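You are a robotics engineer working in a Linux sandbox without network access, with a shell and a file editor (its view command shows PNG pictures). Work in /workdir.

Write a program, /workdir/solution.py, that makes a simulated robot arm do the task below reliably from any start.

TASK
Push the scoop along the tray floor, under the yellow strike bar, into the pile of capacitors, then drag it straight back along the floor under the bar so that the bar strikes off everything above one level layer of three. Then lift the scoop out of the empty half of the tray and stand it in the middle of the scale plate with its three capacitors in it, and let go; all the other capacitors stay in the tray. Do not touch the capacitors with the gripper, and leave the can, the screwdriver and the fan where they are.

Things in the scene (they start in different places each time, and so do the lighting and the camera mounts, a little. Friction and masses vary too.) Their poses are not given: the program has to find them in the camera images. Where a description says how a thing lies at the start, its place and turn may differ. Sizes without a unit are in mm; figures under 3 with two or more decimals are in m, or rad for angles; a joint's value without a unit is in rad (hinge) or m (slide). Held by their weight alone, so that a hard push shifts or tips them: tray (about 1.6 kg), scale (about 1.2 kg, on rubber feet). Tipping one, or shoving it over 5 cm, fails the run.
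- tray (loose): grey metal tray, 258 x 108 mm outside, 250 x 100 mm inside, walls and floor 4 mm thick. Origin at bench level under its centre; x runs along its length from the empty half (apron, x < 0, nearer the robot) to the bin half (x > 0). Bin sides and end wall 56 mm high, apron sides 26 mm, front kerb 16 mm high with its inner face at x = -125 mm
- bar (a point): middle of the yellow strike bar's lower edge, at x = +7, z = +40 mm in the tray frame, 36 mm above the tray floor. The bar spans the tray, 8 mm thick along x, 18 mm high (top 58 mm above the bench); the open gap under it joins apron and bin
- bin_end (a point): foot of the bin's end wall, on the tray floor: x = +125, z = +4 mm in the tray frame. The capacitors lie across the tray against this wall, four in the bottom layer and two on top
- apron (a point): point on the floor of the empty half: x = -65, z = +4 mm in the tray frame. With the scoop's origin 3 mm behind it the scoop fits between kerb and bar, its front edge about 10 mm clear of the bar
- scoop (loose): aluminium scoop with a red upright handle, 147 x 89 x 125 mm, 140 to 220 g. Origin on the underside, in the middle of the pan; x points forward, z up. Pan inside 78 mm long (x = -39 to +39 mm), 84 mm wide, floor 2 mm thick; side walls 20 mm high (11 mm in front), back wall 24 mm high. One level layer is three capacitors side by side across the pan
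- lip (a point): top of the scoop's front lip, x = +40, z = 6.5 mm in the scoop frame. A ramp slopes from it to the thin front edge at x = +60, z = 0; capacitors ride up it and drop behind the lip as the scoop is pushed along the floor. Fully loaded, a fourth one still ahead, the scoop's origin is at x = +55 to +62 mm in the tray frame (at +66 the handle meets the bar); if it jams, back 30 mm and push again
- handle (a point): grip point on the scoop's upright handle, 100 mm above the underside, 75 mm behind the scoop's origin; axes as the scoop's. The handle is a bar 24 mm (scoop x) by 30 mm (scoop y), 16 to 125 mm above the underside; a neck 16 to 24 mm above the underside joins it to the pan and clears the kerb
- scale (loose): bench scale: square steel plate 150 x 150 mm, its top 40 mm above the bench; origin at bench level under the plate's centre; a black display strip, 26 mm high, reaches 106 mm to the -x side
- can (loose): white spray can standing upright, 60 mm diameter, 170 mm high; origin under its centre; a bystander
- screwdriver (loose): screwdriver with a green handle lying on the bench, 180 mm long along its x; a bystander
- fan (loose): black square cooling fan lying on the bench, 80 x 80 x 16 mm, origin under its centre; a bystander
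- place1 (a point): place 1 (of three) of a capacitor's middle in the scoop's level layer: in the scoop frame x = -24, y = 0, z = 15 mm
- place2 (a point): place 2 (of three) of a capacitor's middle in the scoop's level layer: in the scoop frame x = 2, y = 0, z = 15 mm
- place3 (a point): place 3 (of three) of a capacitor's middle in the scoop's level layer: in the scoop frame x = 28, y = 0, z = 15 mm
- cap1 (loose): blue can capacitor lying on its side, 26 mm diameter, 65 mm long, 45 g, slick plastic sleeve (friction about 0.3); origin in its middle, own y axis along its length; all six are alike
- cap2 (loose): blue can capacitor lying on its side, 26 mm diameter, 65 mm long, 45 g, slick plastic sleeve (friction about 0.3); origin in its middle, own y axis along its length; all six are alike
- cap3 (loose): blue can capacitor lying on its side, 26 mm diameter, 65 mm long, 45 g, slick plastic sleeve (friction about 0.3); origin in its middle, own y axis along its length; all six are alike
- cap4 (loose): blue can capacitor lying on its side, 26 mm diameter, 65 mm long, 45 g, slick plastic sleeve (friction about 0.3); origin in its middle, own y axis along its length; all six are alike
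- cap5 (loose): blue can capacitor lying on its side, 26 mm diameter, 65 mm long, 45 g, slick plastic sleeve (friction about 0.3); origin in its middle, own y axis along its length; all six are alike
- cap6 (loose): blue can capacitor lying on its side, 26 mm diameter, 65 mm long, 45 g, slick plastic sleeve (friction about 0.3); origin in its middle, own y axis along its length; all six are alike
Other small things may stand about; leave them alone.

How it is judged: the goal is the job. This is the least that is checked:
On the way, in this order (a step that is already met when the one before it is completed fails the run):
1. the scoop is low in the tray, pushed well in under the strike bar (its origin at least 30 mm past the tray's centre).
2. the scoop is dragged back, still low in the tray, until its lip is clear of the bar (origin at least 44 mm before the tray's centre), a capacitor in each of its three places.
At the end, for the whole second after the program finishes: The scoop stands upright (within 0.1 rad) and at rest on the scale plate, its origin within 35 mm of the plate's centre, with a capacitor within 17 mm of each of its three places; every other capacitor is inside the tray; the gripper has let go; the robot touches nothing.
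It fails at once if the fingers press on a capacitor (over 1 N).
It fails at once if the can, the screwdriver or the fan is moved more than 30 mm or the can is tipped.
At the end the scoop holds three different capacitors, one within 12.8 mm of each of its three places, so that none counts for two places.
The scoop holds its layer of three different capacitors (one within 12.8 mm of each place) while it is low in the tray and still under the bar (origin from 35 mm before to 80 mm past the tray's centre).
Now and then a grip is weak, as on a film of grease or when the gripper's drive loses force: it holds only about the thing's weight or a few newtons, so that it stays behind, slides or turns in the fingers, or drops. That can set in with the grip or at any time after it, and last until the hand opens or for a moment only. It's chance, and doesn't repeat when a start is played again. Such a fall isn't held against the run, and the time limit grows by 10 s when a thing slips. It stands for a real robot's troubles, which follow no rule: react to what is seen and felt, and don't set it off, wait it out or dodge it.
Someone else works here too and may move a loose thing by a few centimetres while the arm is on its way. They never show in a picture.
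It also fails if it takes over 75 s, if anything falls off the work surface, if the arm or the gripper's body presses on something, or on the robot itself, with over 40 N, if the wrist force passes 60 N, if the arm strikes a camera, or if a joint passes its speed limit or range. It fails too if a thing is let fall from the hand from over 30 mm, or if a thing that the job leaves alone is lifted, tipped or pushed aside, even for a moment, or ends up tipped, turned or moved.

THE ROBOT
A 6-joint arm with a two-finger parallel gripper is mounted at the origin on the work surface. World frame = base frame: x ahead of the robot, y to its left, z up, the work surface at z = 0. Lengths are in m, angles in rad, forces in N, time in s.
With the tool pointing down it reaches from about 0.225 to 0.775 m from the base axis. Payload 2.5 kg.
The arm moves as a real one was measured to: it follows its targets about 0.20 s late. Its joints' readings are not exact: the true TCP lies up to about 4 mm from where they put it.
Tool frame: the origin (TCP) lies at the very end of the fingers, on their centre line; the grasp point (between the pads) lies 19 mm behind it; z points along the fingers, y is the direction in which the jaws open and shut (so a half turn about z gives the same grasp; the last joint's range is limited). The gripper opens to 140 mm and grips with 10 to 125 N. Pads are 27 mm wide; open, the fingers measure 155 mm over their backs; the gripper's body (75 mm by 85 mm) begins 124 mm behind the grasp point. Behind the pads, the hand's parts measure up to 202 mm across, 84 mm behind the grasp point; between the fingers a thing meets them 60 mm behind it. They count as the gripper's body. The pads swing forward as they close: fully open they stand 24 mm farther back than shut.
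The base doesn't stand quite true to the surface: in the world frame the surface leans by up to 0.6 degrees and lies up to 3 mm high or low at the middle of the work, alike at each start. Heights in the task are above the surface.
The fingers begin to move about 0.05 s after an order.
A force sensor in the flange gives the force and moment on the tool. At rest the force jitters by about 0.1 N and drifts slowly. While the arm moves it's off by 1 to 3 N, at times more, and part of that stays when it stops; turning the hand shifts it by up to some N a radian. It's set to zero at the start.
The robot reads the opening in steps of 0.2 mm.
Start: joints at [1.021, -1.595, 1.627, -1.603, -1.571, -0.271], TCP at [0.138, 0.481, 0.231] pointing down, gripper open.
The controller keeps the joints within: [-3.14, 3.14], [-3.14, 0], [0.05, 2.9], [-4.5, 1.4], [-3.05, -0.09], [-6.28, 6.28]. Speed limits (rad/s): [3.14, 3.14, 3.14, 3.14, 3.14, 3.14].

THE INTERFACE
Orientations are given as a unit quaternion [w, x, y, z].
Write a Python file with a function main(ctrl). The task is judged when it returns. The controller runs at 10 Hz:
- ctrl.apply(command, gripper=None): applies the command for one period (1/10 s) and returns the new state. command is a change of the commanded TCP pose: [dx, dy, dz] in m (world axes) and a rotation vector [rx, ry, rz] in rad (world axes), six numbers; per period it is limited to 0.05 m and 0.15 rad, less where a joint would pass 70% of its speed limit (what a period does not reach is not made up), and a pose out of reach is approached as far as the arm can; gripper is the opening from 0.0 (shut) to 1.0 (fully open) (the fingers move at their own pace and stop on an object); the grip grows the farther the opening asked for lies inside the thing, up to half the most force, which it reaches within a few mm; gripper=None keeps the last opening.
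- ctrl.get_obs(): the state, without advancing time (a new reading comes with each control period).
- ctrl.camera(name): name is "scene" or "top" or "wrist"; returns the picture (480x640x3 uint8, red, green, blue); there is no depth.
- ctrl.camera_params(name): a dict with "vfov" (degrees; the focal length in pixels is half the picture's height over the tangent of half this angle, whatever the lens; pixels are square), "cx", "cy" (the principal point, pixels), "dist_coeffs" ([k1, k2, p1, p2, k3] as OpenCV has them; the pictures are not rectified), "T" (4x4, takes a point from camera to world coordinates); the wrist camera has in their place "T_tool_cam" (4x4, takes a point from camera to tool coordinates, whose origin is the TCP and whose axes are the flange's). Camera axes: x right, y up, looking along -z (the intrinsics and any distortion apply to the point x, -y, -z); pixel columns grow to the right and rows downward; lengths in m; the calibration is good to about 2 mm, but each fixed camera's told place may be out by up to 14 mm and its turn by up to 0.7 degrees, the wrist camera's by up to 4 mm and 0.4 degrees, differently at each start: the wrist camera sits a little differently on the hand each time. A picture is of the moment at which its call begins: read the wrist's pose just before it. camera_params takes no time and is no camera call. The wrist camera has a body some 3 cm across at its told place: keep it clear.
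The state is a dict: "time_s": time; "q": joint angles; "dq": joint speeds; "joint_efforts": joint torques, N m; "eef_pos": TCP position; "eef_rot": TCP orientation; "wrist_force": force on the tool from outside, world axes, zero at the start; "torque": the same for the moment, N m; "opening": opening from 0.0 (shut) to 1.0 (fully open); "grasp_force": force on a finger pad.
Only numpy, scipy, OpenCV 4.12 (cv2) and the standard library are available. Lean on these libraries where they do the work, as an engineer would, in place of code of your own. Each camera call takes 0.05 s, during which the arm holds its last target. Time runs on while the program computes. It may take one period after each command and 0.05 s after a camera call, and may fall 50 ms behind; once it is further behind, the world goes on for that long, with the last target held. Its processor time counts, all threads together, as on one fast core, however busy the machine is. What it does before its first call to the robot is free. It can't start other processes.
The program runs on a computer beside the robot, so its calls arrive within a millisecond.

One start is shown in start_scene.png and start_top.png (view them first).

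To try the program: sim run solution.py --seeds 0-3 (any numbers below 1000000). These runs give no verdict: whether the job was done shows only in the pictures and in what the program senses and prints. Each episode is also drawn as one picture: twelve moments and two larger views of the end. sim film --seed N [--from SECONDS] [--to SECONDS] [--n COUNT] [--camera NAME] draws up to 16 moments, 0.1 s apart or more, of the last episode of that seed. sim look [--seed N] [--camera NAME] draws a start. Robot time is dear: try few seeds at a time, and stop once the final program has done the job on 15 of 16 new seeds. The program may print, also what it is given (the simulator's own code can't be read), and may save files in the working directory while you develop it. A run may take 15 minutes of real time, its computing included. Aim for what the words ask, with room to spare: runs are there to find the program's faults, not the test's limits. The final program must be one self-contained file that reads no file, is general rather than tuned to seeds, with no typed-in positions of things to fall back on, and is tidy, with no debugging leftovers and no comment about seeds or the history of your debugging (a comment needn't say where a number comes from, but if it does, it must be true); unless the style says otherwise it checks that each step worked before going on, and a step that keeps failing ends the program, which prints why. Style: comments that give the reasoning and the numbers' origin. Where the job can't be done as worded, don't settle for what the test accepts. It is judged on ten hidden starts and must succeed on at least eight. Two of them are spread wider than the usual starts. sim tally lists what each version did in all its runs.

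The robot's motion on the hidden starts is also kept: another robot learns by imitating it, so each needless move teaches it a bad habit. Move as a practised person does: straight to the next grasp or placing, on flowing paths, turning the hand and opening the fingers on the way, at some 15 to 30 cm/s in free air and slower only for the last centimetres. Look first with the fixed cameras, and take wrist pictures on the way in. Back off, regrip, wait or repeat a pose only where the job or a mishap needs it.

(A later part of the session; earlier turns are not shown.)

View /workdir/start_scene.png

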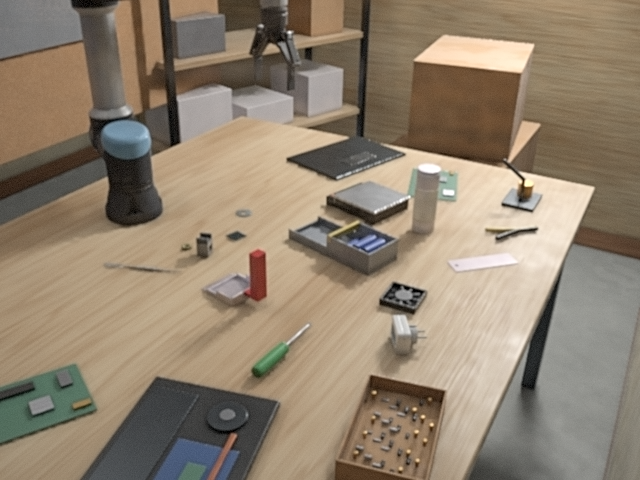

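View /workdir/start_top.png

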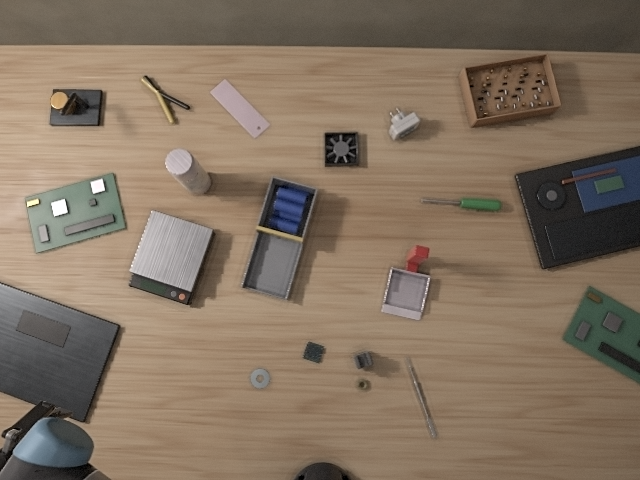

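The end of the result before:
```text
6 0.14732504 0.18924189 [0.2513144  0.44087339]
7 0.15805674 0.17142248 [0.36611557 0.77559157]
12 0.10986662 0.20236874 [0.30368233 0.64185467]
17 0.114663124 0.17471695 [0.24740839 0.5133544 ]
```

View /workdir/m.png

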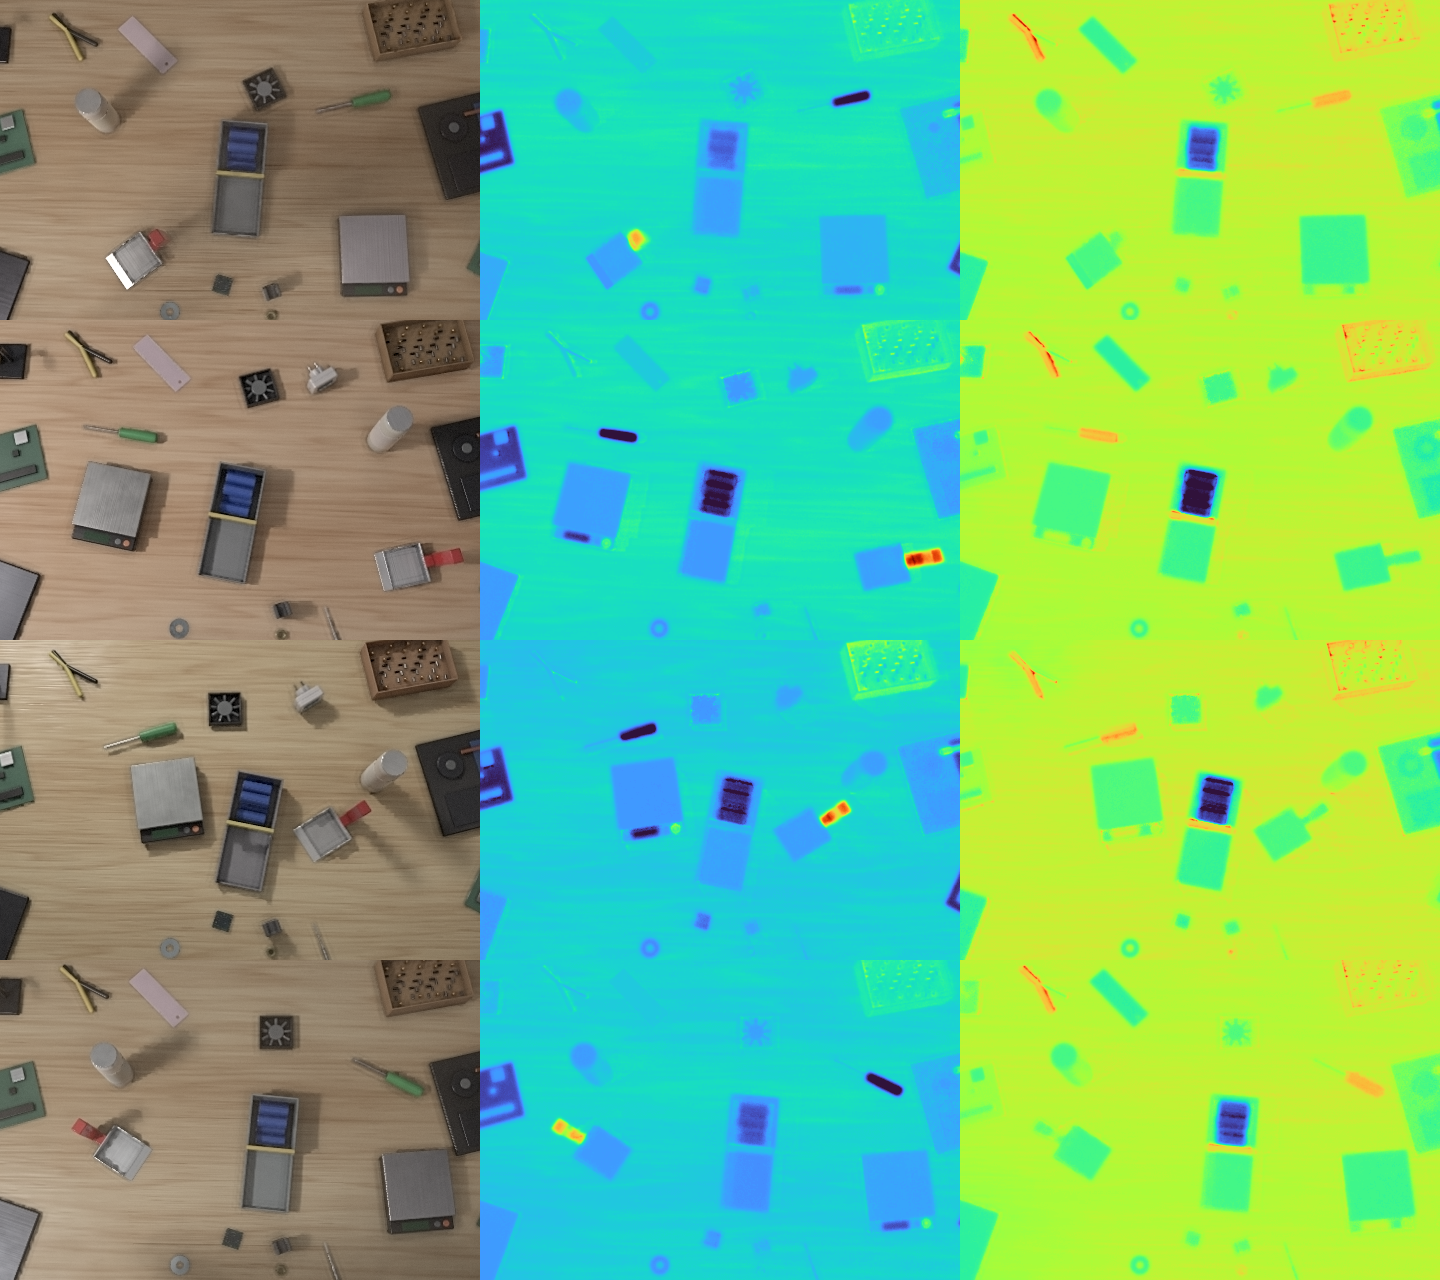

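```bash
cd /workdir; cat > vision.py <<'E'
import itertools
import cv2
import numpy as np
from scipy import ndimage
from scipy.spatial.transform import Rotation

cv2.setNumThreads(1)
MM = 1e-3


# ---------------------------------------------------------------- geometry

def frame(x=0.0, y=0.0, z=0.0, yaw=0.0):
    """Upright pose as a 4x4 matrix."""
    c, s = np.cos(yaw), np.sin(yaw)
    return np.array([[c, -s, 0, x], [s, c, 0, y], [0, 0, 1, z], [0, 0, 0, 1.0]])


def carry(T, points):
    return np.asarray(points) @ T[:3, :3].T + T[:3, 3]


def yaw_of(T):
    return np.arctan2(T[1, 0], T[0, 0])


def tilt_of(T):
    return np.arccos(np.clip(abs(T[2, 2]), 0, 1))


def wrap(angle):
    return (angle + np.pi) % (2 * np.pi) - np.pi


def grid(xs, ys, zs):
    return np.array(list(itertools.product(xs, ys, zs)), float)


def mirrored(path):
    return [path, [(x, -y, z) for x, y, z in path]]


def rectangle(x0, x1, half_width, z):
    return [(x0, -half_width, z), (x1, -half_width, z), (x1, half_width, z),
            (x0, half_width, z), (x0, -half_width, z)]


class Model:
    """A thing as the cameras see it; all sizes are given in mm in its own frame.

    boxes: its solid parts (x0, x1, y0, y1, z0, z1), which hide what lies behind them.
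    paths: polylines along its visible edges.
    patches: (colour, weight, points) where that colour is expected (or, weight < 0, is not).
    """

    def __init__(self, boxes, paths, patches, spacing):
        self.boxes = np.array(boxes, float).reshape(-1, 3, 2) * MM
        self.patches = [(colour, weight, np.array(p, float) * MM) for colour, weight, p in patches]
        points, tangents = [], []
        for path in paths:
            path = np.array(path, float)
            for a, b in zip(path, path[1:]):
                length = np.linalg.norm(b - a)
                n = max(1, round(length / spacing))
                points += [a + (b - a) * (i + 0.5) / n for i in range(n)]
                tangents += [(b - a) / length] * n
        self.points, self.tangents = np.array(points) * MM, np.array(tangents)

    def hides(self, T, eye, points):
        """Which world points this thing, at pose T, hides from the eye (ray against slabs)."""
        inverse = np.linalg.inv(T)
        start = carry(inverse, points)
        ray = carry(inverse, eye) - start
        ray[np.abs(ray) < 1e-9] = 1e-9
        shrunk = self.boxes + np.array([0.3, -0.3]) * MM     # a box must not hide its own edges
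        t = (shrunk[None] - start[:, None, :, None]) / ray[:, None, :, None]
        enter, leave = t.min(3).max(2), t.max(3).min(2)
        return ((enter < leave) & (leave > 0) & (enter < 1)).any(1)


SCOOP = Model(
    boxes=[(-87, -63, -15, 15, 16, 125), (-63, -41, -15, 15, 16, 24), (-41.5, -39, -44.5, 44.5, 0, 24),
           (-41, 40, 42, 44.5, 0, 20), (-41, 40, -44.5, -42, 0, 20), (-41, 42, -44.5, 44.5, 0, 2)],
    paths=[rectangle(-87, -63, 15, 125), [(60, -44.5, 0), (60, 44.5, 0)], [(40, -42, 6.5), (40, 42, 6.5)],
           [(-41.5, -44.5, 24), (-41.5, 44.5, 24)]]
    + mirrored([(-41.5, 44.5, 20), (40, 44.5, 20)]) + mirrored([(-41.5, 44.5, 0), (60, 44.5, 0)])
    + mirrored([(-87, 15, 125), (-87, 15, 16), (-63, 15, 16)])
    + mirrored([(-63, 15, 125), (-63, 15, 24), (-42, 15, 24)]),
    patches=[('red', 1.0, grid((-82, -68), (-10, 10), (30, 60, 90, 125))),
             ('grey', 0.7, grid((-32, 0, 30, 52), (-36, 0, 36), (8,))),
             ('grey', -0.5, np.vstack([grid((-30, 0, 30, 55), (-56, 56), (8,)), grid((70,), (-30, 0, 30), (0,))]))],
    spacing=5)

TRAY = Model(
    boxes=[(3, 11, -54, 54, 40, 58), (125, 129, -54, 54, 0, 56), (-129, -125, -54, 54, 0, 16),
           (0, 129, 50, 54, 0, 56), (0, 129, -54, -50, 0, 56), (-129, 0, 50, 54, 0, 26),
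           (-129, 0, -54, -50, 0, 26), (-129, 129, -54, 54, 0, 4)],
    paths=[rectangle(3, 11, 54, 58), [(3, -50, 40), (3, 50, 40)],
           [(11, -54, 56), (129, -54, 56), (129, 54, 56), (11, 54, 56)],
           [(11, -50, 56), (125, -50, 56), (125, 50, 56), (11, 50, 56)],
           [(-129, -50, 16), (-129, 50, 16)], rectangle(-129, 129, 54, 0)]
    + mirrored([(-129, 54, 26), (0, 54, 26)]) + mirrored([(-129, 50, 26), (0, 50, 26)]),
    patches=[('yellow', 1.0, grid((7,), range(-45, 46, 10), (56,))),
             ('blue', 0.5, grid((60, 80, 100), (-15, 15), (30,))),
             ('grey', 0.5, grid((-115, -80, -45), (-42, 0, 42), (10,))),
             ('grey', -0.5, grid((-110, -60, 40, 100), (-70, 70), (25,)))],
    spacing=7)

SCALE = Model(
    boxes=[(-75, 75, -75, 75, 0, 40), (-106, -75, -75, 75, 0, 26)],
    paths=[rectangle(-75, 75, 75, 40), [(-75, -75, 26), (-106, -75, 26), (-106, 75, 26), (-75, 75, 26)]],
    patches=[('grey', 0.7, grid((-62, 0, 62), (-62, 0, 62), (40,))),
             ('dark', -0.7, grid((-62, 0, 62), (-62, 0, 62), (40,))),
             ('dark', 0.7, grid((-94,), (-65, -20, 0, 20, 45, 65), (26,))),
             ('grey', -0.7, np.vstack([grid((-50, 0, 50), (-95, 95), (30,)), grid((95, -122), (-50, 0, 50), (25,))]))],
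    spacing=7)


def circle(radius, z, n=16):
    return [(radius * np.cos(a), radius * np.sin(a), z) for a in np.linspace(0, 2 * np.pi, n + 1)]


CAN = Model(
    boxes=[(-21, 21, -21, 21, 0, 170)],
    paths=[circle(30, 170), circle(30, 0)],
    patches=[('grey', 1.0, circle(22, 170)), ('grey', 0.7, grid((-12, 12), (-12, 12), (40, 80, 120))),
             ('dark', -1.0, circle(15, 170) + circle(15, 60)), ('grey', -0.8, circle(48, 130))],
    spacing=12)


# ---------------------------------------------------------------- vision

def ramp(values, low, high):
    return np.clip((values - low) / (high - low), 0, 1)


class View:
    """One undistorted picture with its projection, colour maps and gradients."""

    undistort_maps = {}

    def __init__(self, name, picture, params, T_cam):
        height, width = picture.shape[:2]
        self.focal = height / 2 / np.tan(np.radians(params['vfov']) / 2)
        K = np.array([[self.focal, 0, params['cx']], [0, self.focal, params['cy']], [0, 0, 1]])
        if name not in self.undistort_maps:
            self.undistort_maps[name] = cv2.initUndistortRectifyMap(
                K, np.asarray(params['dist_coeffs'], float), None, K, (width, height), cv2.CV_16SC2)
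        self.picture = cv2.remap(picture, *self.undistort_maps[name], cv2.INTER_LINEAR,
                                 borderMode=cv2.BORDER_REPLICATE)
        self.eye = T_cam[:3, 3]
        self.P = K @ np.diag([1, -1, -1]) @ np.linalg.inv(T_cam)[:3]
        self.size = np.array([width, height])

        # Logarithms of colour ratios are the same in light and in shadow.
        r, g, b = cv2.split(cv2.log(cv2.GaussianBlur(self.picture, (0, 0), 0.8).astype(np.float32) + 8))
        light, redness, warmth = (r + g + b) / 3, r - g, g - b
        self.channels = cv2.merge([light, 2 * redness, 2 * warmth])
        wood = warmth[::8, ::8] > 0.10        # wood reads 0.17 to 0.20, bare metal about 0.03
        if not wood.any():
            wood = ~wood
        wood_light, wood_red, wood_warm = (float(np.median(c[::8, ::8][wood])) for c in (light, redness, warmth))
        self.colour = {
            'grey': ramp(wood_warm - warmth, 0.04, 0.11),
            'red': ramp(redness - wood_red, 0.12, 0.25) * ramp(wood_warm - warmth, -0.06, 0.0),
            'yellow': ramp(warmth - redness - (wood_warm - wood_red), 0.10, 0.22) * ramp(redness, -0.15, -0.05),
            'blue': ramp(-warmth, 0.12, 0.28),
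            'dark': ramp(wood_light - light, 0.45, 0.8)}
        self._edges = None

    def project(self, points):
        h = points @ self.P[:, :3].T + self.P[:, 3]
        return h[..., :2] / np.maximum(h[..., 2:], 1e-3)

    def on_plane(self, pixel, z):
        ray = np.linalg.solve(self.P[:, :3], [pixel[0], pixel[1], 1.0])
        return self.eye + ray * (z - self.eye[2]) / ray[2]

    def inside(self, pixels, margin=4):
        return ((pixels > margin) & (pixels < self.size - 1 - margin)).all(-1)

    def blobs(self, colour, z, least_area):
        """World points, at height z, of the patches of a colour larger than least_area (m2)."""
        _, _, stats, centres = cv2.connectedComponentsWithStats((self.colour[colour] > 0.5).astype(np.uint8))
        area = stats[1:, cv2.CC_STAT_AREA] * ((self.eye[2] - z) / self.focal) ** 2
        return [self.on_plane(centres[1 + i], z) for i in np.argsort(-area)[:4] if area[i] > least_area]

    def spots(self, size, z, count):
        """World points, at height z, where a light grey spot of about this size (m) stands out."""
        shrink = 4
        spot = cv2.resize(self.colour['grey'] * (1 - self.colour['dark']), None, fx=1 / shrink, fy=1 / shrink,
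                          interpolation=cv2.INTER_AREA)
        sigma = 0.3 * size * self.focal / (self.eye[2] - z) / shrink
        response = cv2.GaussianBlur(spot, (0, 0), sigma) - cv2.GaussianBlur(spot, (0, 0), 1.6 * sigma)
        rows, columns = np.nonzero(response == ndimage.maximum_filter(response, int(2 * sigma) + 1))
        found = [self.on_plane(((columns[i] + 0.5) * shrink, (rows[i] + 0.5) * shrink), z)
                 for i in np.argsort(-response[rows, columns])[:4 * count]]
        return [p for p in found if 0.2 < np.hypot(p[0], p[1]) < 0.9 and p[0] > 0.1][:count]

    def edge_maps(self):
        """Edge strength at half size for 8 directions of the normal, widened for a coarse search."""
        if self._edges is None:
            small = cv2.resize(self.channels, None, fx=0.5, fy=0.5, interpolation=cv2.INTER_AREA)
            gx, gy = (cv2.Sobel(small, -1, *d, scale=0.25) for d in ((1, 0), (0, 1)))
            xx, xy, yy = (cv2.transform(p, np.ones((1, 3))) for p in (gx * gx, gx * gy, gy * gy))
            strength = np.sqrt(xx + yy)
            strength = strength / (strength + 0.12)
            angle = np.arctan2(2 * xy, xx - yy)
            cos, sin = np.cos(angle), np.sin(angle)
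            maps = []
            for a in np.arange(8) * np.pi / 4:
                along = np.maximum(cos * float(np.cos(a)) + sin * float(np.sin(a)), 0)
                maps.append(cv2.blur(cv2.dilate(strength * along * along, np.ones((3, 3))), (3, 3)))
            self._edges = np.array(maps)
        return self._edges

    def visible_edges(self, model, T, others):
        """World positions, pixels and pixel normals of the model's edge points that are in sight."""
        points = carry(T, model.points)
        pixels = self.project(points)
        along = self.project(points + model.tangents @ T[:3, :3].T * MM) - pixels
        length = np.linalg.norm(along, axis=1)
        seen = self.inside(pixels) & (length > 0.25 * length.max())     # drop edges seen end-on
        for other, T_other in [(model, T), *others]:
            seen[seen] = ~other.hides(T_other, self.eye, points[seen])
        normals = along[seen][:, ::-1] * [-1, 1] / length[seen, None]
        return points[seen], pixels[seen], normals

    def search(self, model, poses, reach, step, others=()):
        """Best (score, pose) among the given poses, each shifted over a grid of +-reach in x and y."""
        offsets = np.arange(-round(reach / step), round(reach / step) + 1) * step
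        shifts = grid(offsets, offsets, [0])
        moved = (shifts @ self.P[:, :3].T).astype(np.float32)

        def lookup(image, points, scale=1.0, layer=0):
            h = (points @ self.P[:, :3].T + self.P[:, 3]).astype(np.float32)
            height, width = image.shape[-2:]
            depth = np.maximum(h[:, 2] + moved[:, 2:], 1e-3) / scale
            column = np.clip((h[:, 0] + moved[:, :1]) / depth + scale / 2, 0, width - 1).astype(np.int32)
            row = np.clip((h[:, 1] + moved[:, 1:2]) / depth + scale / 2, 0, height - 1).astype(np.int32)
            return image.take((layer * height + row) * width + column).mean(1)

        best = (-np.inf, poses[0])
        for T in poses:
            points, _, normals = self.visible_edges(model, T, others)
            if len(points) < 12:
                continue
            layer = np.round(np.arctan2(normals[:, 1], normals[:, 0]) * 8 / np.pi).astype(np.int32) % 8
            score = 2 * lookup(self.edge_maps(), points[::2], 0.5, layer[::2])
            for colour, weight, patch in model.patches:
                score += weight * lookup(self.colour[colour], carry(T, patch))
            i = np.argmax(score)
            if score[i] > best[0]:
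                best = (score[i], frame(*shifts[i]) @ T)
        return best

    def refine(self, model, T, leeway, others=(), widths=(6, 4, 2.5, 1.5)):
        """Pull the model's edges onto the picture's. Returns (pose, share of edge points matched).

        leeway: how far x, y, z (m) and the turns about them (rad) may plausibly be off.
        """
        T, total, matched = T.copy(), np.zeros(6), 0.0
        offsets = np.arange(-10, 10.1, 0.5)
        for width in widths:
            points, pixels, normals = self.visible_edges(model, T, others)
            if len(points) < 12:
                return T, 0.0
            across = pixels[:, None] + offsets[:, None] * normals[:, None]
            profile = sum(cv2.remap(self.channels, (across + s * normals[:, None, ::-1] * [-1, 1]).astype(np.float32),
                                    None, cv2.INTER_LINEAR, borderMode=cv2.BORDER_REPLICATE) for s in (-2, 0, 2)) / 3
            slope = np.linalg.norm(profile[:, 2:] - profile[:, :-2], axis=2)
            peak = (slope == ndimage.maximum_filter1d(slope, 5, axis=1)) & (slope > 0.02)
            evidence = peak * slope / (slope + 0.05)
            arm = points - T[:3, 3]
            motions = [np.broadcast_to(e, arm.shape) for e in np.eye(3)] + [np.cross(e, arm) for e in np.eye(3)]
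            J = np.stack([((self.project(points + 1e-5 * m) - pixels) * normals).sum(1) / 1e-5
                          for m in motions], 1) * leeway
            step = np.zeros(6)
            for _ in range(4):
                miss = offsets[1:-1] - (J @ step)[:, None]
                vote = evidence * np.exp(-2 * (miss / width) ** 2)
                weight = vote.sum(1) / (vote.sum(1) + 0.2)
                target = (vote * offsets[1:-1]).sum(1) / (vote.sum(1) + 1e-9)
                # Neighbouring edge points err alike, so each counts as a 3 pixel measurement.
                weighted = J.T * weight / 3 ** 2
                step = np.linalg.solve(weighted @ J + np.eye(6), weighted @ target - total)
            total += step
            T[:3, :3] = Rotation.from_rotvec((step * leeway)[3:]).as_matrix() @ T[:3, :3]
            T[:3, 3] += (step * leeway)[:3]
            matched = (peak & (np.abs(miss) < 1.5)).any(1).mean()
        return T, matched


FLAT = np.array([0.02, 0.02, 0, 0, 0, 0.2])


def turned(T, angles, pivot=(0, 0, 0)):
    """The pose turned about the vertical through one of its points."""
    centre = carry(T, pivot)
    return [frame(*centre, a) @ frame(*-centre) @ T for a in angles]


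HANDLE = np.array([-75, 0, 100]) * MM


def find(view, model, anchors, pivot, reach, turns=24):
    """Pose of a thing whose point `pivot` lies near one of the anchors, at any yaw."""
    yaws = np.arange(turns) * 2 * np.pi / turns
    poses = [frame(a[0], a[1], 0, yaw) @ frame(-pivot[0], -pivot[1]) for a in anchors for yaw in yaws]
    if not poses:
        return None, 0, 0
    _, T = view.search(model, poses, reach, 0.006)
    score, T = view.search(model, turned(T, np.radians(np.arange(-12, 13, 3))), 0.012, 0.003)
    T, matched = view.refine(model, T, FLAT, widths=(3, 2, 1.5))
    return T, score, matched


def survey(view):
    return {'scoop': find(view, SCOOP, view.blobs('red', 0.08, 3e-4)[:2], HANDLE, 0.018),
            'tray': find(view, TRAY, view.blobs('blue', 0.04, 1e-3)[:3], (0.075, 0), 0.018),
            'scale': find(view, SCALE, view.spots(0.15, 0.04, 3), (0, 0), 0.018),
            'can': find(view, CAN, view.spots(0.06, 0.15, 8), (0, 0), 0.024, 1)}
E
cat > dbg.py <<'E'
import cv2,numpy as np
def draw(view,items,k=1):
    im=cv2.resize(view.picture[:,:,::-1],None,fx=k,fy=k,interpolation=cv2.INTER_CUBIC)
    for m,T,oth in items:
        if T is None: continue
        _,px,_=view.visible_edges(m,T,oth)
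        for p in px: cv2.circle(im,tuple(np.round(((p+.5)*k-.5)*16).astype(int)),12,(0,255,0),-1,cv2.LINE_AA,4)
    return im
def tile(I,n):
    I=I+[I[0]*0]*(-len(I)%n)
    return np.vstack([np.hstack(I[i:i+n]) for i in range(0,len(I),n)])
E
cat > t1.py <<'E'
from vision import *; from dbg import *; import pickle,time
I=[]
for s in range(20):
    d=pickle.load(open(f'data/start{s}.pkl','rb'))
    t=time.process_time();v=View('top',d['top'],d['top_p'],d['top_p']['T']);t1=time.process_time()
    r=survey(v)
    print(s,'%.3f %.3f'%(t1-t,time.process_time()-t1),*['| %s %.3f %.3f %4.0f s%.2f m%.2f'%(k,*T[:2,3],np.degrees(yaw_of(T)),sc,m) for k,(T,sc,m) in r.items()],'hc %.3f'%np.linalg.norm((carry(r['scoop'][0],HANDLE)-r['can'][0][:3,3])[:2]))
    I.append(draw(v,[(m,r[k][0],()) for k,m in zip(r,(SCOOP,TRAY,SCALE,CAN))])[120:390,90:560])
cv2.imwrite('m.png',tile(I,4))
E
OMP_NUM_THREADS=1 python3 t1.py
```

View /workdir/m.png

```text
0 0.015 0.146 | scoop 0.434 -0.352  -19 s3.06 m0.89 | tray 0.558 -0.103  -17 s3.17 m0.85 | scale 0.596 0.218   -7 s2.77 m0.96 | can 0.709 0.333   -9 s2.72 m0.88 hc 0.746
1 0.008 0.145 | scoop 0.548 0.402  -17 s3.11 m0.98 | tray 0.492 0.106   15 s2.95 m0.74 | scale 0.446 -0.356   14 s2.90 m0.92 | can 0.729 -0.281   12 s2.69 m0.88 hc 0.749
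2 0.006 0.143 | scoop 0.503 -0.329  -82 s3.06 m0.87 | tray 0.502 0.001  -15 s2.87 m0.90 | scale 0.366 0.339   -3 s2.94 m0.96 | can 0.702 0.299   -6 s2.76 m0.92 hc 0.592
3 0.005 0.137 | scoop 0.477 0.192 -133 s3.10 m0.94 | tray 0.532 -0.022    3 s2.72 m0.92 | scale 0.573 -0.202    5 s2.97 m0.98 | can 0.674 0.279   -6 s2.73 m0.79 hc 0.149
4 0.005 0.136 | scoop 0.549 0.201  -28 s3.00 m0.90 | tray 0.575 0.050  -14 s2.61 m0.80 | scale 0.487 -0.152   14 s2.87 m0.93 | can 0.671 -0.274    9 s2.91 m0.75 hc 0.543
5 0.005 0.137 | scoop 0.470 -0.168   12 s3.00 m0.97 | tray 0.501 0.009   -8 s2.93 m0.89 | scale 0.469 0.306   -7 s2.90 m0.96 | can 0.722 -0.318    9 s2.77 m0.75 hc 0.352
6 0.007 0.135 | scoop 0.365 0.218  127 s3.00 m0.95 | tray 0.548 -0.013   -4 s2.87 m0.88 | scale 0.394 -0.314    2 s2.40 m1.00 | can 0.682 0.302   -6 s2.70 m0.71 hc 0.308
7 0.005 0.143 | scoop 0.404 -0.364  103 s3.08 m0.96 | tray 0.488 0.029   -9 s3.21 m0.81 | scale 0.532 0.305  -10 s2.59 m0.96 | can 0.696 -0.309   12 s2.88 m0.72 hc 0.303
8 0.007 0.140 | scoop 0.386 -0.267 -151 s3.05 m0.97 | tray 0.510 -0.056   10 s3.07 m0.81 | scale 0.539 0.256   -5 s2.60 m0.96 | can 0.718 0.273   12 s2.75 m0.88 hc 0.570
9 0.004 0.139 | scoop 0.619 0.200   96 s3.12 m0.94 | tray 0.494 -0.111   10 s2.51 m0.77 | scale 0.408 -0.370  -16 s2.88 m1.00 | can 0.732 0.293   -9 s2.79 m0.96 hc 0.198
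10 0.006 0.144 | scoop 0.569 0.348  -15 s2.99 m0.94 | tray 0.524 0.053  -12 s3.33 m0.87 | scale 0.583 -0.248  -13 s2.81 m0.96 | can 0.702 0.303   -9 s2.59 m0.88 hc 0.215
11 0.005 0.142 | scoop 0.523 0.306  -63 s3.02 m0.84 | tray 0.535 0.026    6 s3.50 m0.87 | scale 0.566 -0.342   -5 s2.96 m1.00 | can 0.664 0.260   12 s2.74 m0.84 hc 0.209
12 0.005 0.144 | scoop 0.514 -0.199  122 s3.14 m0.88 | tray 0.515 -0.024  -11 s2.91 m0.88 | scale 0.601 0.167    9 s2.86 m0.93 | can 0.639 -0.315  -12 s2.76 m0.96 hc 0.100
13 0.006 0.137 | scoop 0.523 -0.228  -97 s2.92 m0.92 | tray 0.604 0.036   -8 s3.27 m0.89 | scale 0.530 0.241  -15 s2.47 m0.90 | can 0.724 -0.260   -0 s2.68 m0.88 hc 0.219
14 0.004 0.138 | scoop 0.537 0.204 -172 s3.11 m0.86 | tray 0.564 0.010   13 s2.85 m0.85 | scale 0.495 -0.257   -5 s2.92 m0.96 | can 0.699 -0.254   12 s2.84 m0.83 hc 0.476
15 0.005 0.139 | scoop 0.548 -0.293  165 s3.06 m0.93 | tray 0.502 -0.016  -15 s3.27 m0.86 | scale 0.376 0.342  -11 s2.46 m0.92 | can 0.657 0.261   -9 s2.93 m0.83 hc 0.574
16 0.005 0.137 | scoop 0.537 0.231  -38 s3.11 m0.95 | tray 0.490 -0.031   -5 s3.13 m0.88 | scale 0.405 -0.352   16 s2.94 m0.99 | can 0.687 0.300    6 s2.95 m0.84 hc 0.211
17 0.005 0.142 | scoop 0.493 0.304 -121 s3.04 m0.90 | tray 0.490 -0.043   -5 s2.80 m0.82 | scale 0.425 -0.372    5 s2.85 m1.00 | can 0.670 0.310   -9 s2.68 m0.75 hc 0.150
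18 0.005 0.138 | scoop 0.478 0.222 -163 s2.98 m0.74 | tray 0.530 -0.084  -14 s3.43 m0.79 | scale 0.388 -0.354    4 s2.92 m0.90 | can 0.682 -0.292    9 s2.86 m0.83 hc 0.552
19 0.005 0.144 | scoop 0.467 -0.330 -174 s3.09 m0.80 | tray 0.588 -0.052  -15 s2.57 m0.89 | scale 0.491 0.339    7 s2.39 m0.88 | can 0.724 0.343   -9 s2.75 m0.79 hc 0.690
```

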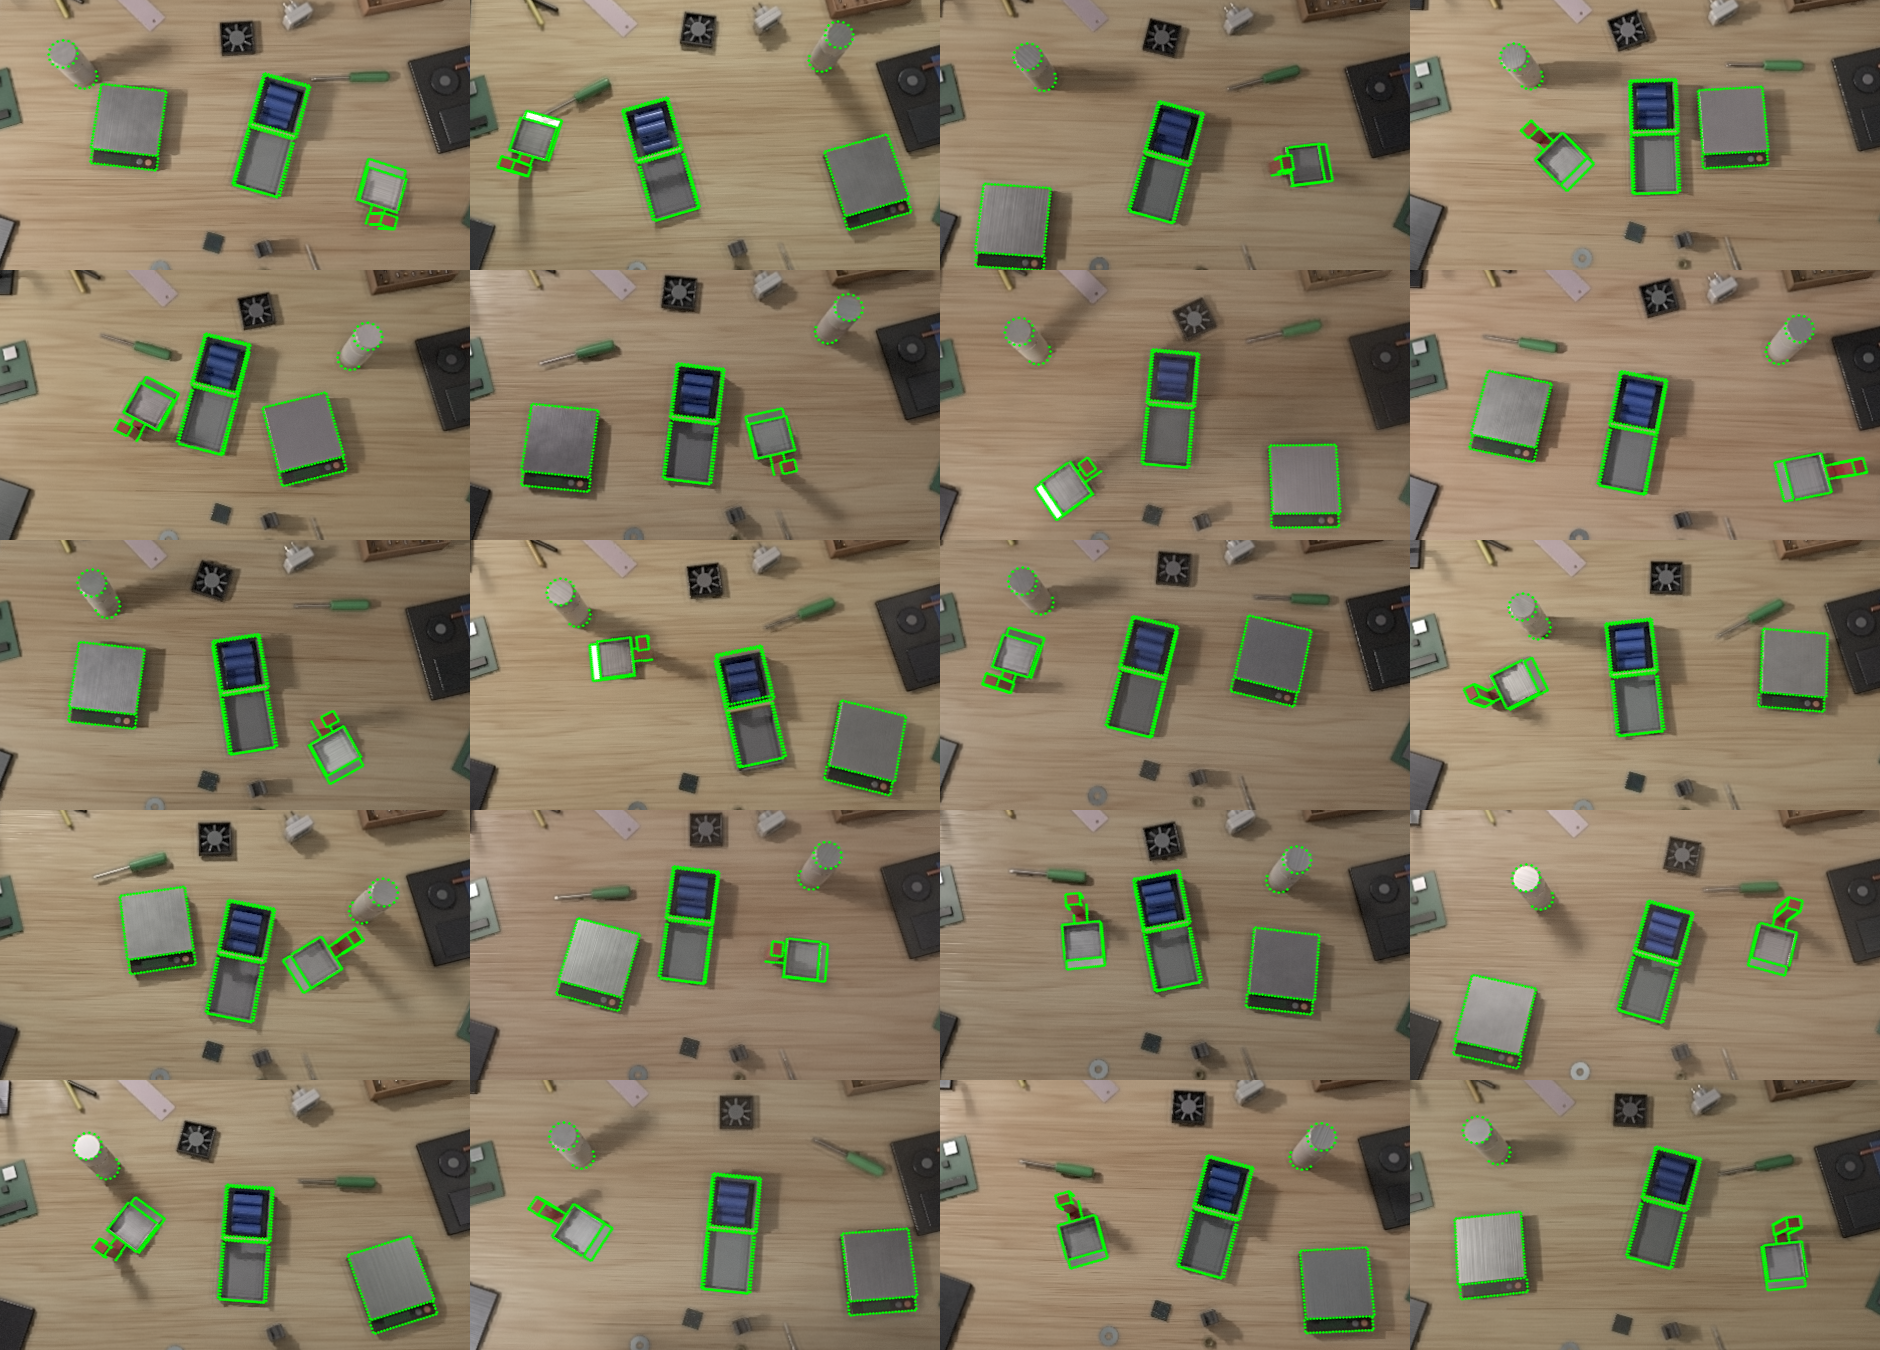

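```bash
cd /workdir; cat > p1.py <<'E'

import pickle,time
class Arm:
    def __init__(s,ctrl):
        s.ctrl=ctrl; s.obs=ctrl.get_obs(); T=s.tool()
        s.cmd=np.array([*T[:3,3],yaw_of(T)]); s.goal=s.cmd.copy(); s.strokes=[]; s.t=0; s.grip=None; s.log=[]; s.pics=[]
    def tool(s):
        T=np.eye(4); w,x,y,z=s.obs['eef_rot']; T[:3,:3]=Rotation.from_quat([x,y,z,w]).as_matrix(); T[:3,3]=s.obs['eef_pos']; return T
    def go(s,goal,dur,delay=0):
        s.strokes.append((np.array(goal)-s.goal,s.t+delay,dur)); s.goal=np.array(goal,float)
    def step(s):
        s.t+=.1
        s.strokes=[k for k in s.strokes if k[1]+k[2]>s.t+1e-6]
        new=s.goal.copy()
        for d,t0,T in s.strokes:
            u=np.clip((s.t-t0)/T,0,1); new-=d*(1-(u*u*(3-2*u)))
        d=new-s.cmd; s.cmd=new
        s.obs=s.ctrl.apply([*d[:3],0,0,d[3]],s.grip); s.log.append((s.cmd.copy(),s.obs))
    def look(s):
        s.obs=s.ctrl.get_obs(); T=s.tool(); im=s.ctrl.camera('wrist'); p=s.ctrl.camera_params('wrist')
        s.pics.append((s.obs,T,im,p)); return View('wrist',im,p,T@p['T_tool_cam'])
    def run(s,extra=0,every=4):
        n=0
        while s.strokes or extra>0:
            if not s.strokes: extra-=1
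            s.step(); n+=1
            if n%every==0: s.look()
def main(ctrl):
    a=Arm(ctrl); p=ctrl.camera_params('top'); v=View('top',ctrl.camera('top'),p,p['T']); r=survey(v)
    S,TR,SC=r['scoop'][0],r['tray'][0],r['scale'][0]
    try:
        side=min((1,-1),key=lambda k:abs(wrap(yaw_of(S)+k*np.pi/2-a.goal[3])))
        def at(S,z): return [*carry(S,HANDLE)[:2],z,a.goal[3]+wrap(yaw_of(S)+side*np.pi/2-a.goal[3])]
        a.grip=.45
        a.go(at(S,.19),3); a.run(4); v=a.look()
        _,S=v.search(SCOOP,turned(S,np.radians([-8,-4,0,4,8])),.045,.005); S,m=v.refine(SCOOP,S,FLAT); print(S[:3,3],m)
        a.go(at(S,.07),1.2); a.run(3); a.look(); a.grip=0; a.run(10,3); print(a.obs)
        v=a.look(); S,m=v.refine(SCOOP,S,FLAT); G=np.linalg.inv(a.tool())@S; print(G,m)
        a.go(a.goal+[0,0,.08,0],1); a.run(4)
        a.go(at(TR@frame(-.068),.15),2.5); a.run(4); v=a.look()
        S,m=v.refine(SCOOP,a.tool()@G,np.array([.003,.003,.002,.02,.02,.02])); G=np.linalg.inv(a.tool())@S; print(G,m)
        oth=[(SCOOP,S)]
        _,TR=v.search(TRAY,turned(TR,np.radians([-4,0,4])),.045,.004,oth); TR,m=v.refine(TRAY,TR,FLAT,oth); print(TR[:3,3],m)
        def hand(x,z):
            T=TR@frame(x)@np.linalg.inv(G); return [*T[:2,3],z,a.goal[3]+wrap(yaw_of(T)-a.goal[3])]
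        a.go(hand(-.068,.085),1); a.run(4); v=a.look()
        S=a.tool()@G
        TR,m=v.refine(TRAY,TR,FLAT,[(SCOOP,S)]); print(TR[:3,3],m)
        a.go(hand(-.068,.083),.3); a.run(4)
        f0=a.obs['wrist_force'].copy()
        while a.obs['wrist_force'][2]-f0[2]<4 and a.goal[2]>.062:
            a.go(a.goal-[0,0,.0007,0],.1); a.step()
        a.run(4); z=a.goal[2]+.002
        a.go(hand(-.068,z),.2); a.run(4)
        a.go(hand(-.03,z),.8); a.run(0)
        f0=a.obs['wrist_force'].copy(); x=-.03;n=0
        while x<.058 and np.linalg.norm((a.obs['wrist_force']-f0)[:2])<14:
            x+=.003; a.go(hand(x,z),.1); a.step(); n+=1
            if n%4==0: a.look()
        print('x',x); a.run(3); a.look()
        a.go(hand(-.068,z),2.5); a.run(3); a.look()
        a.go(hand(-.068,z+.07),1.2); a.run(3); a.look()
        g=at(SC,z+.07); a.go(g,2.5); a.run(3); a.look()
        f0=a.obs['wrist_force'].copy()
        a.go(a.goal-[0,0,.022,0],.6); a.run(3)
        while a.obs['wrist_force'][2]-f0[2]<4 and a.goal[2]>.1:
            a.go(a.goal-[0,0,.001,0],.1); a.step()
        a.grip=.45; a.run(8); a.go(a.goal+[0,0,.1,0],1); a.run(2); a.look()
    finally:
        f='data/r_%d.pkl'%time.time_ns(); print(f); pickle.dump((a.log,a.pics,r,TR,G),open(f,'wb'))
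E
cat vision.py p1.py > proto.py; sim run proto.py --seeds 3
```

```text
seed 3: stopped at 33.62 s: the program stopped with an error, or used up its computing time (33.62 s, 0.12 s of it while the program computed)
  peaks (forces smoothed over 0.04 s; joint_speed as a share of its limit): {'wrist_N': 10.5, 'joint_speed': 0.57}; upsets: ['scoop was moved 25 mm at 2.1 s']
  printed:
    Traceback (most recent call last):
      File "/workdir/proto.py", line 392, in main
        f='data/r_%d.pkl'%time.time_ns(); print(f); pickle.dump((a.log,a.pics,r,TR,G),open(f,'wb'))
                                                    ~~~~~~~~~~~^^^^^^^^^^^^^^^^^^^^^^^^^^^^^^^^^^^^
    OSError: [Errno 27] File too large
    [0.46334783 0.22302222 0.        ] 0.6805555555555556
    {'time_s': 6.875, 'q': array([ 0.262824, -1.306044,  1.724376, -1.989264, -1.570884, -2.11818 ]), 'dq': array([ 7.46355487e-04, -1.42979043e-04, -4.85576607e-05, -5.35004188e-04,
            1.03426345e-03, -3.35473463e-04]), 'joint_efforts': array([ 3.66872924e-01, -3.34950962e+01, -2.14828391e+01, -2.65841478e+00,
            1.00660447e-01,  5.72815149e-04]), 'eef_pos': array([0.51509201, 0.27731826, 0.07009459]), 'eef_rot': array([8.05733936e-05, 3.71193786e-01, 9.28555419e-01, 5.60183788e-06]), 'wrist_force': array([-1.84344698, -0.04174934,  1.17298718]), 'torque': array([-0.12728715,  0.13491846,  0.00182536]), 'grasp_force': 61.634767055511475, 'opening': 0.16488571428571427}
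    [[ 8.88401172e-03 -9.99960526e-01 -1.45474988e-04 -9.11386618e-04]
     [-9.99960534e-01 -8.88402201e-03  7.02199198e-05 -7.55553864e-02]
     [-7.15095510e-05  1.44845412e-04 -9.99999987e-01  7.00894221e-02]
     [ 0.00000000e+00  0.00000000e+00  0.00000000e+00  1.00000000e+00]] 0.7272727272727273
    [[ 1.36986659e-02 -9.99852243e-01  1.03845514e-02 -3.83752065e-04]
     [-9.99848633e-01 -1.35857280e-02  1.08692015e-02 -7.71678262e-02]
     [-1.07265138e-02 -1.05318731e-02 -9.99887004e-01  7.18287261e-02]
     [ 0.00000000e+00  0.00000000e+00  0.00000000e+00  1.00000000e+00]] 0.7383720930232558
    [ 0.53462995 -0.00718196  0.        ] 0.7109826589595376
    [ 0.53457353 -0.0072835   0.        ] 0.8333333333333334
    x 0.06000000000000002
    data/r_1799213344189102213.pkl
seed 3 drawn, picture: /workdir/pics/film_23_3.png
1 run
```

View /workdir/pics/film_23_3.png

```bash
cd /workdir; ls -la data/r_*; sim film --seed 3 --from 4 --to 32 --n 16 --camera wrist
```

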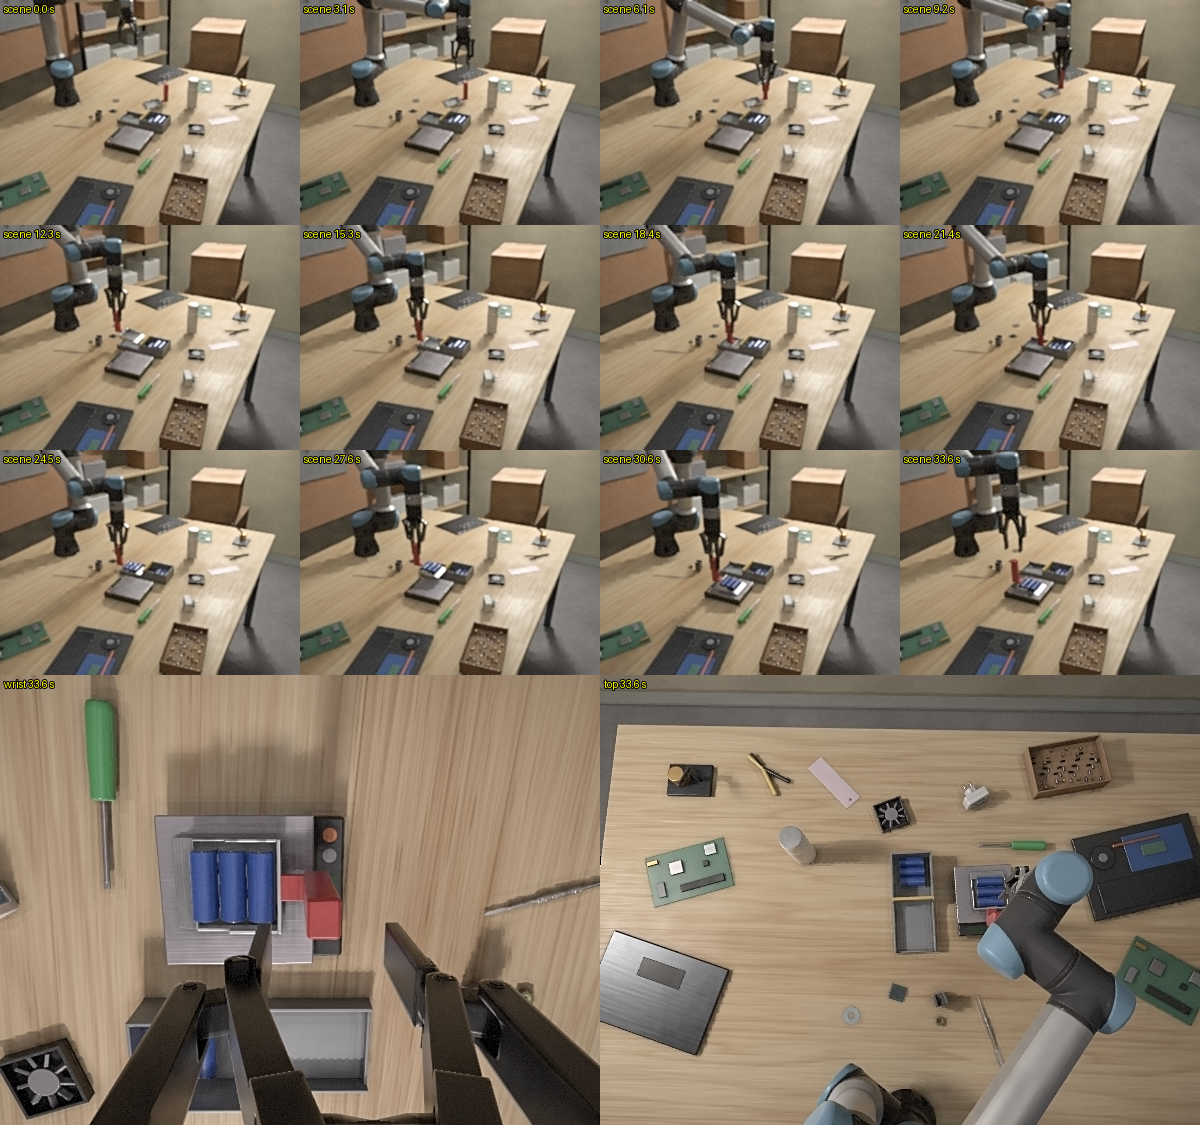

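```text
-rw-r--r-- 1 agent agent 67108864 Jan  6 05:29 data/r_1799213344189102213.pkl
picture: /workdir/pics/part_0_3.png
```

View /workdir/pics/part_0_3.png

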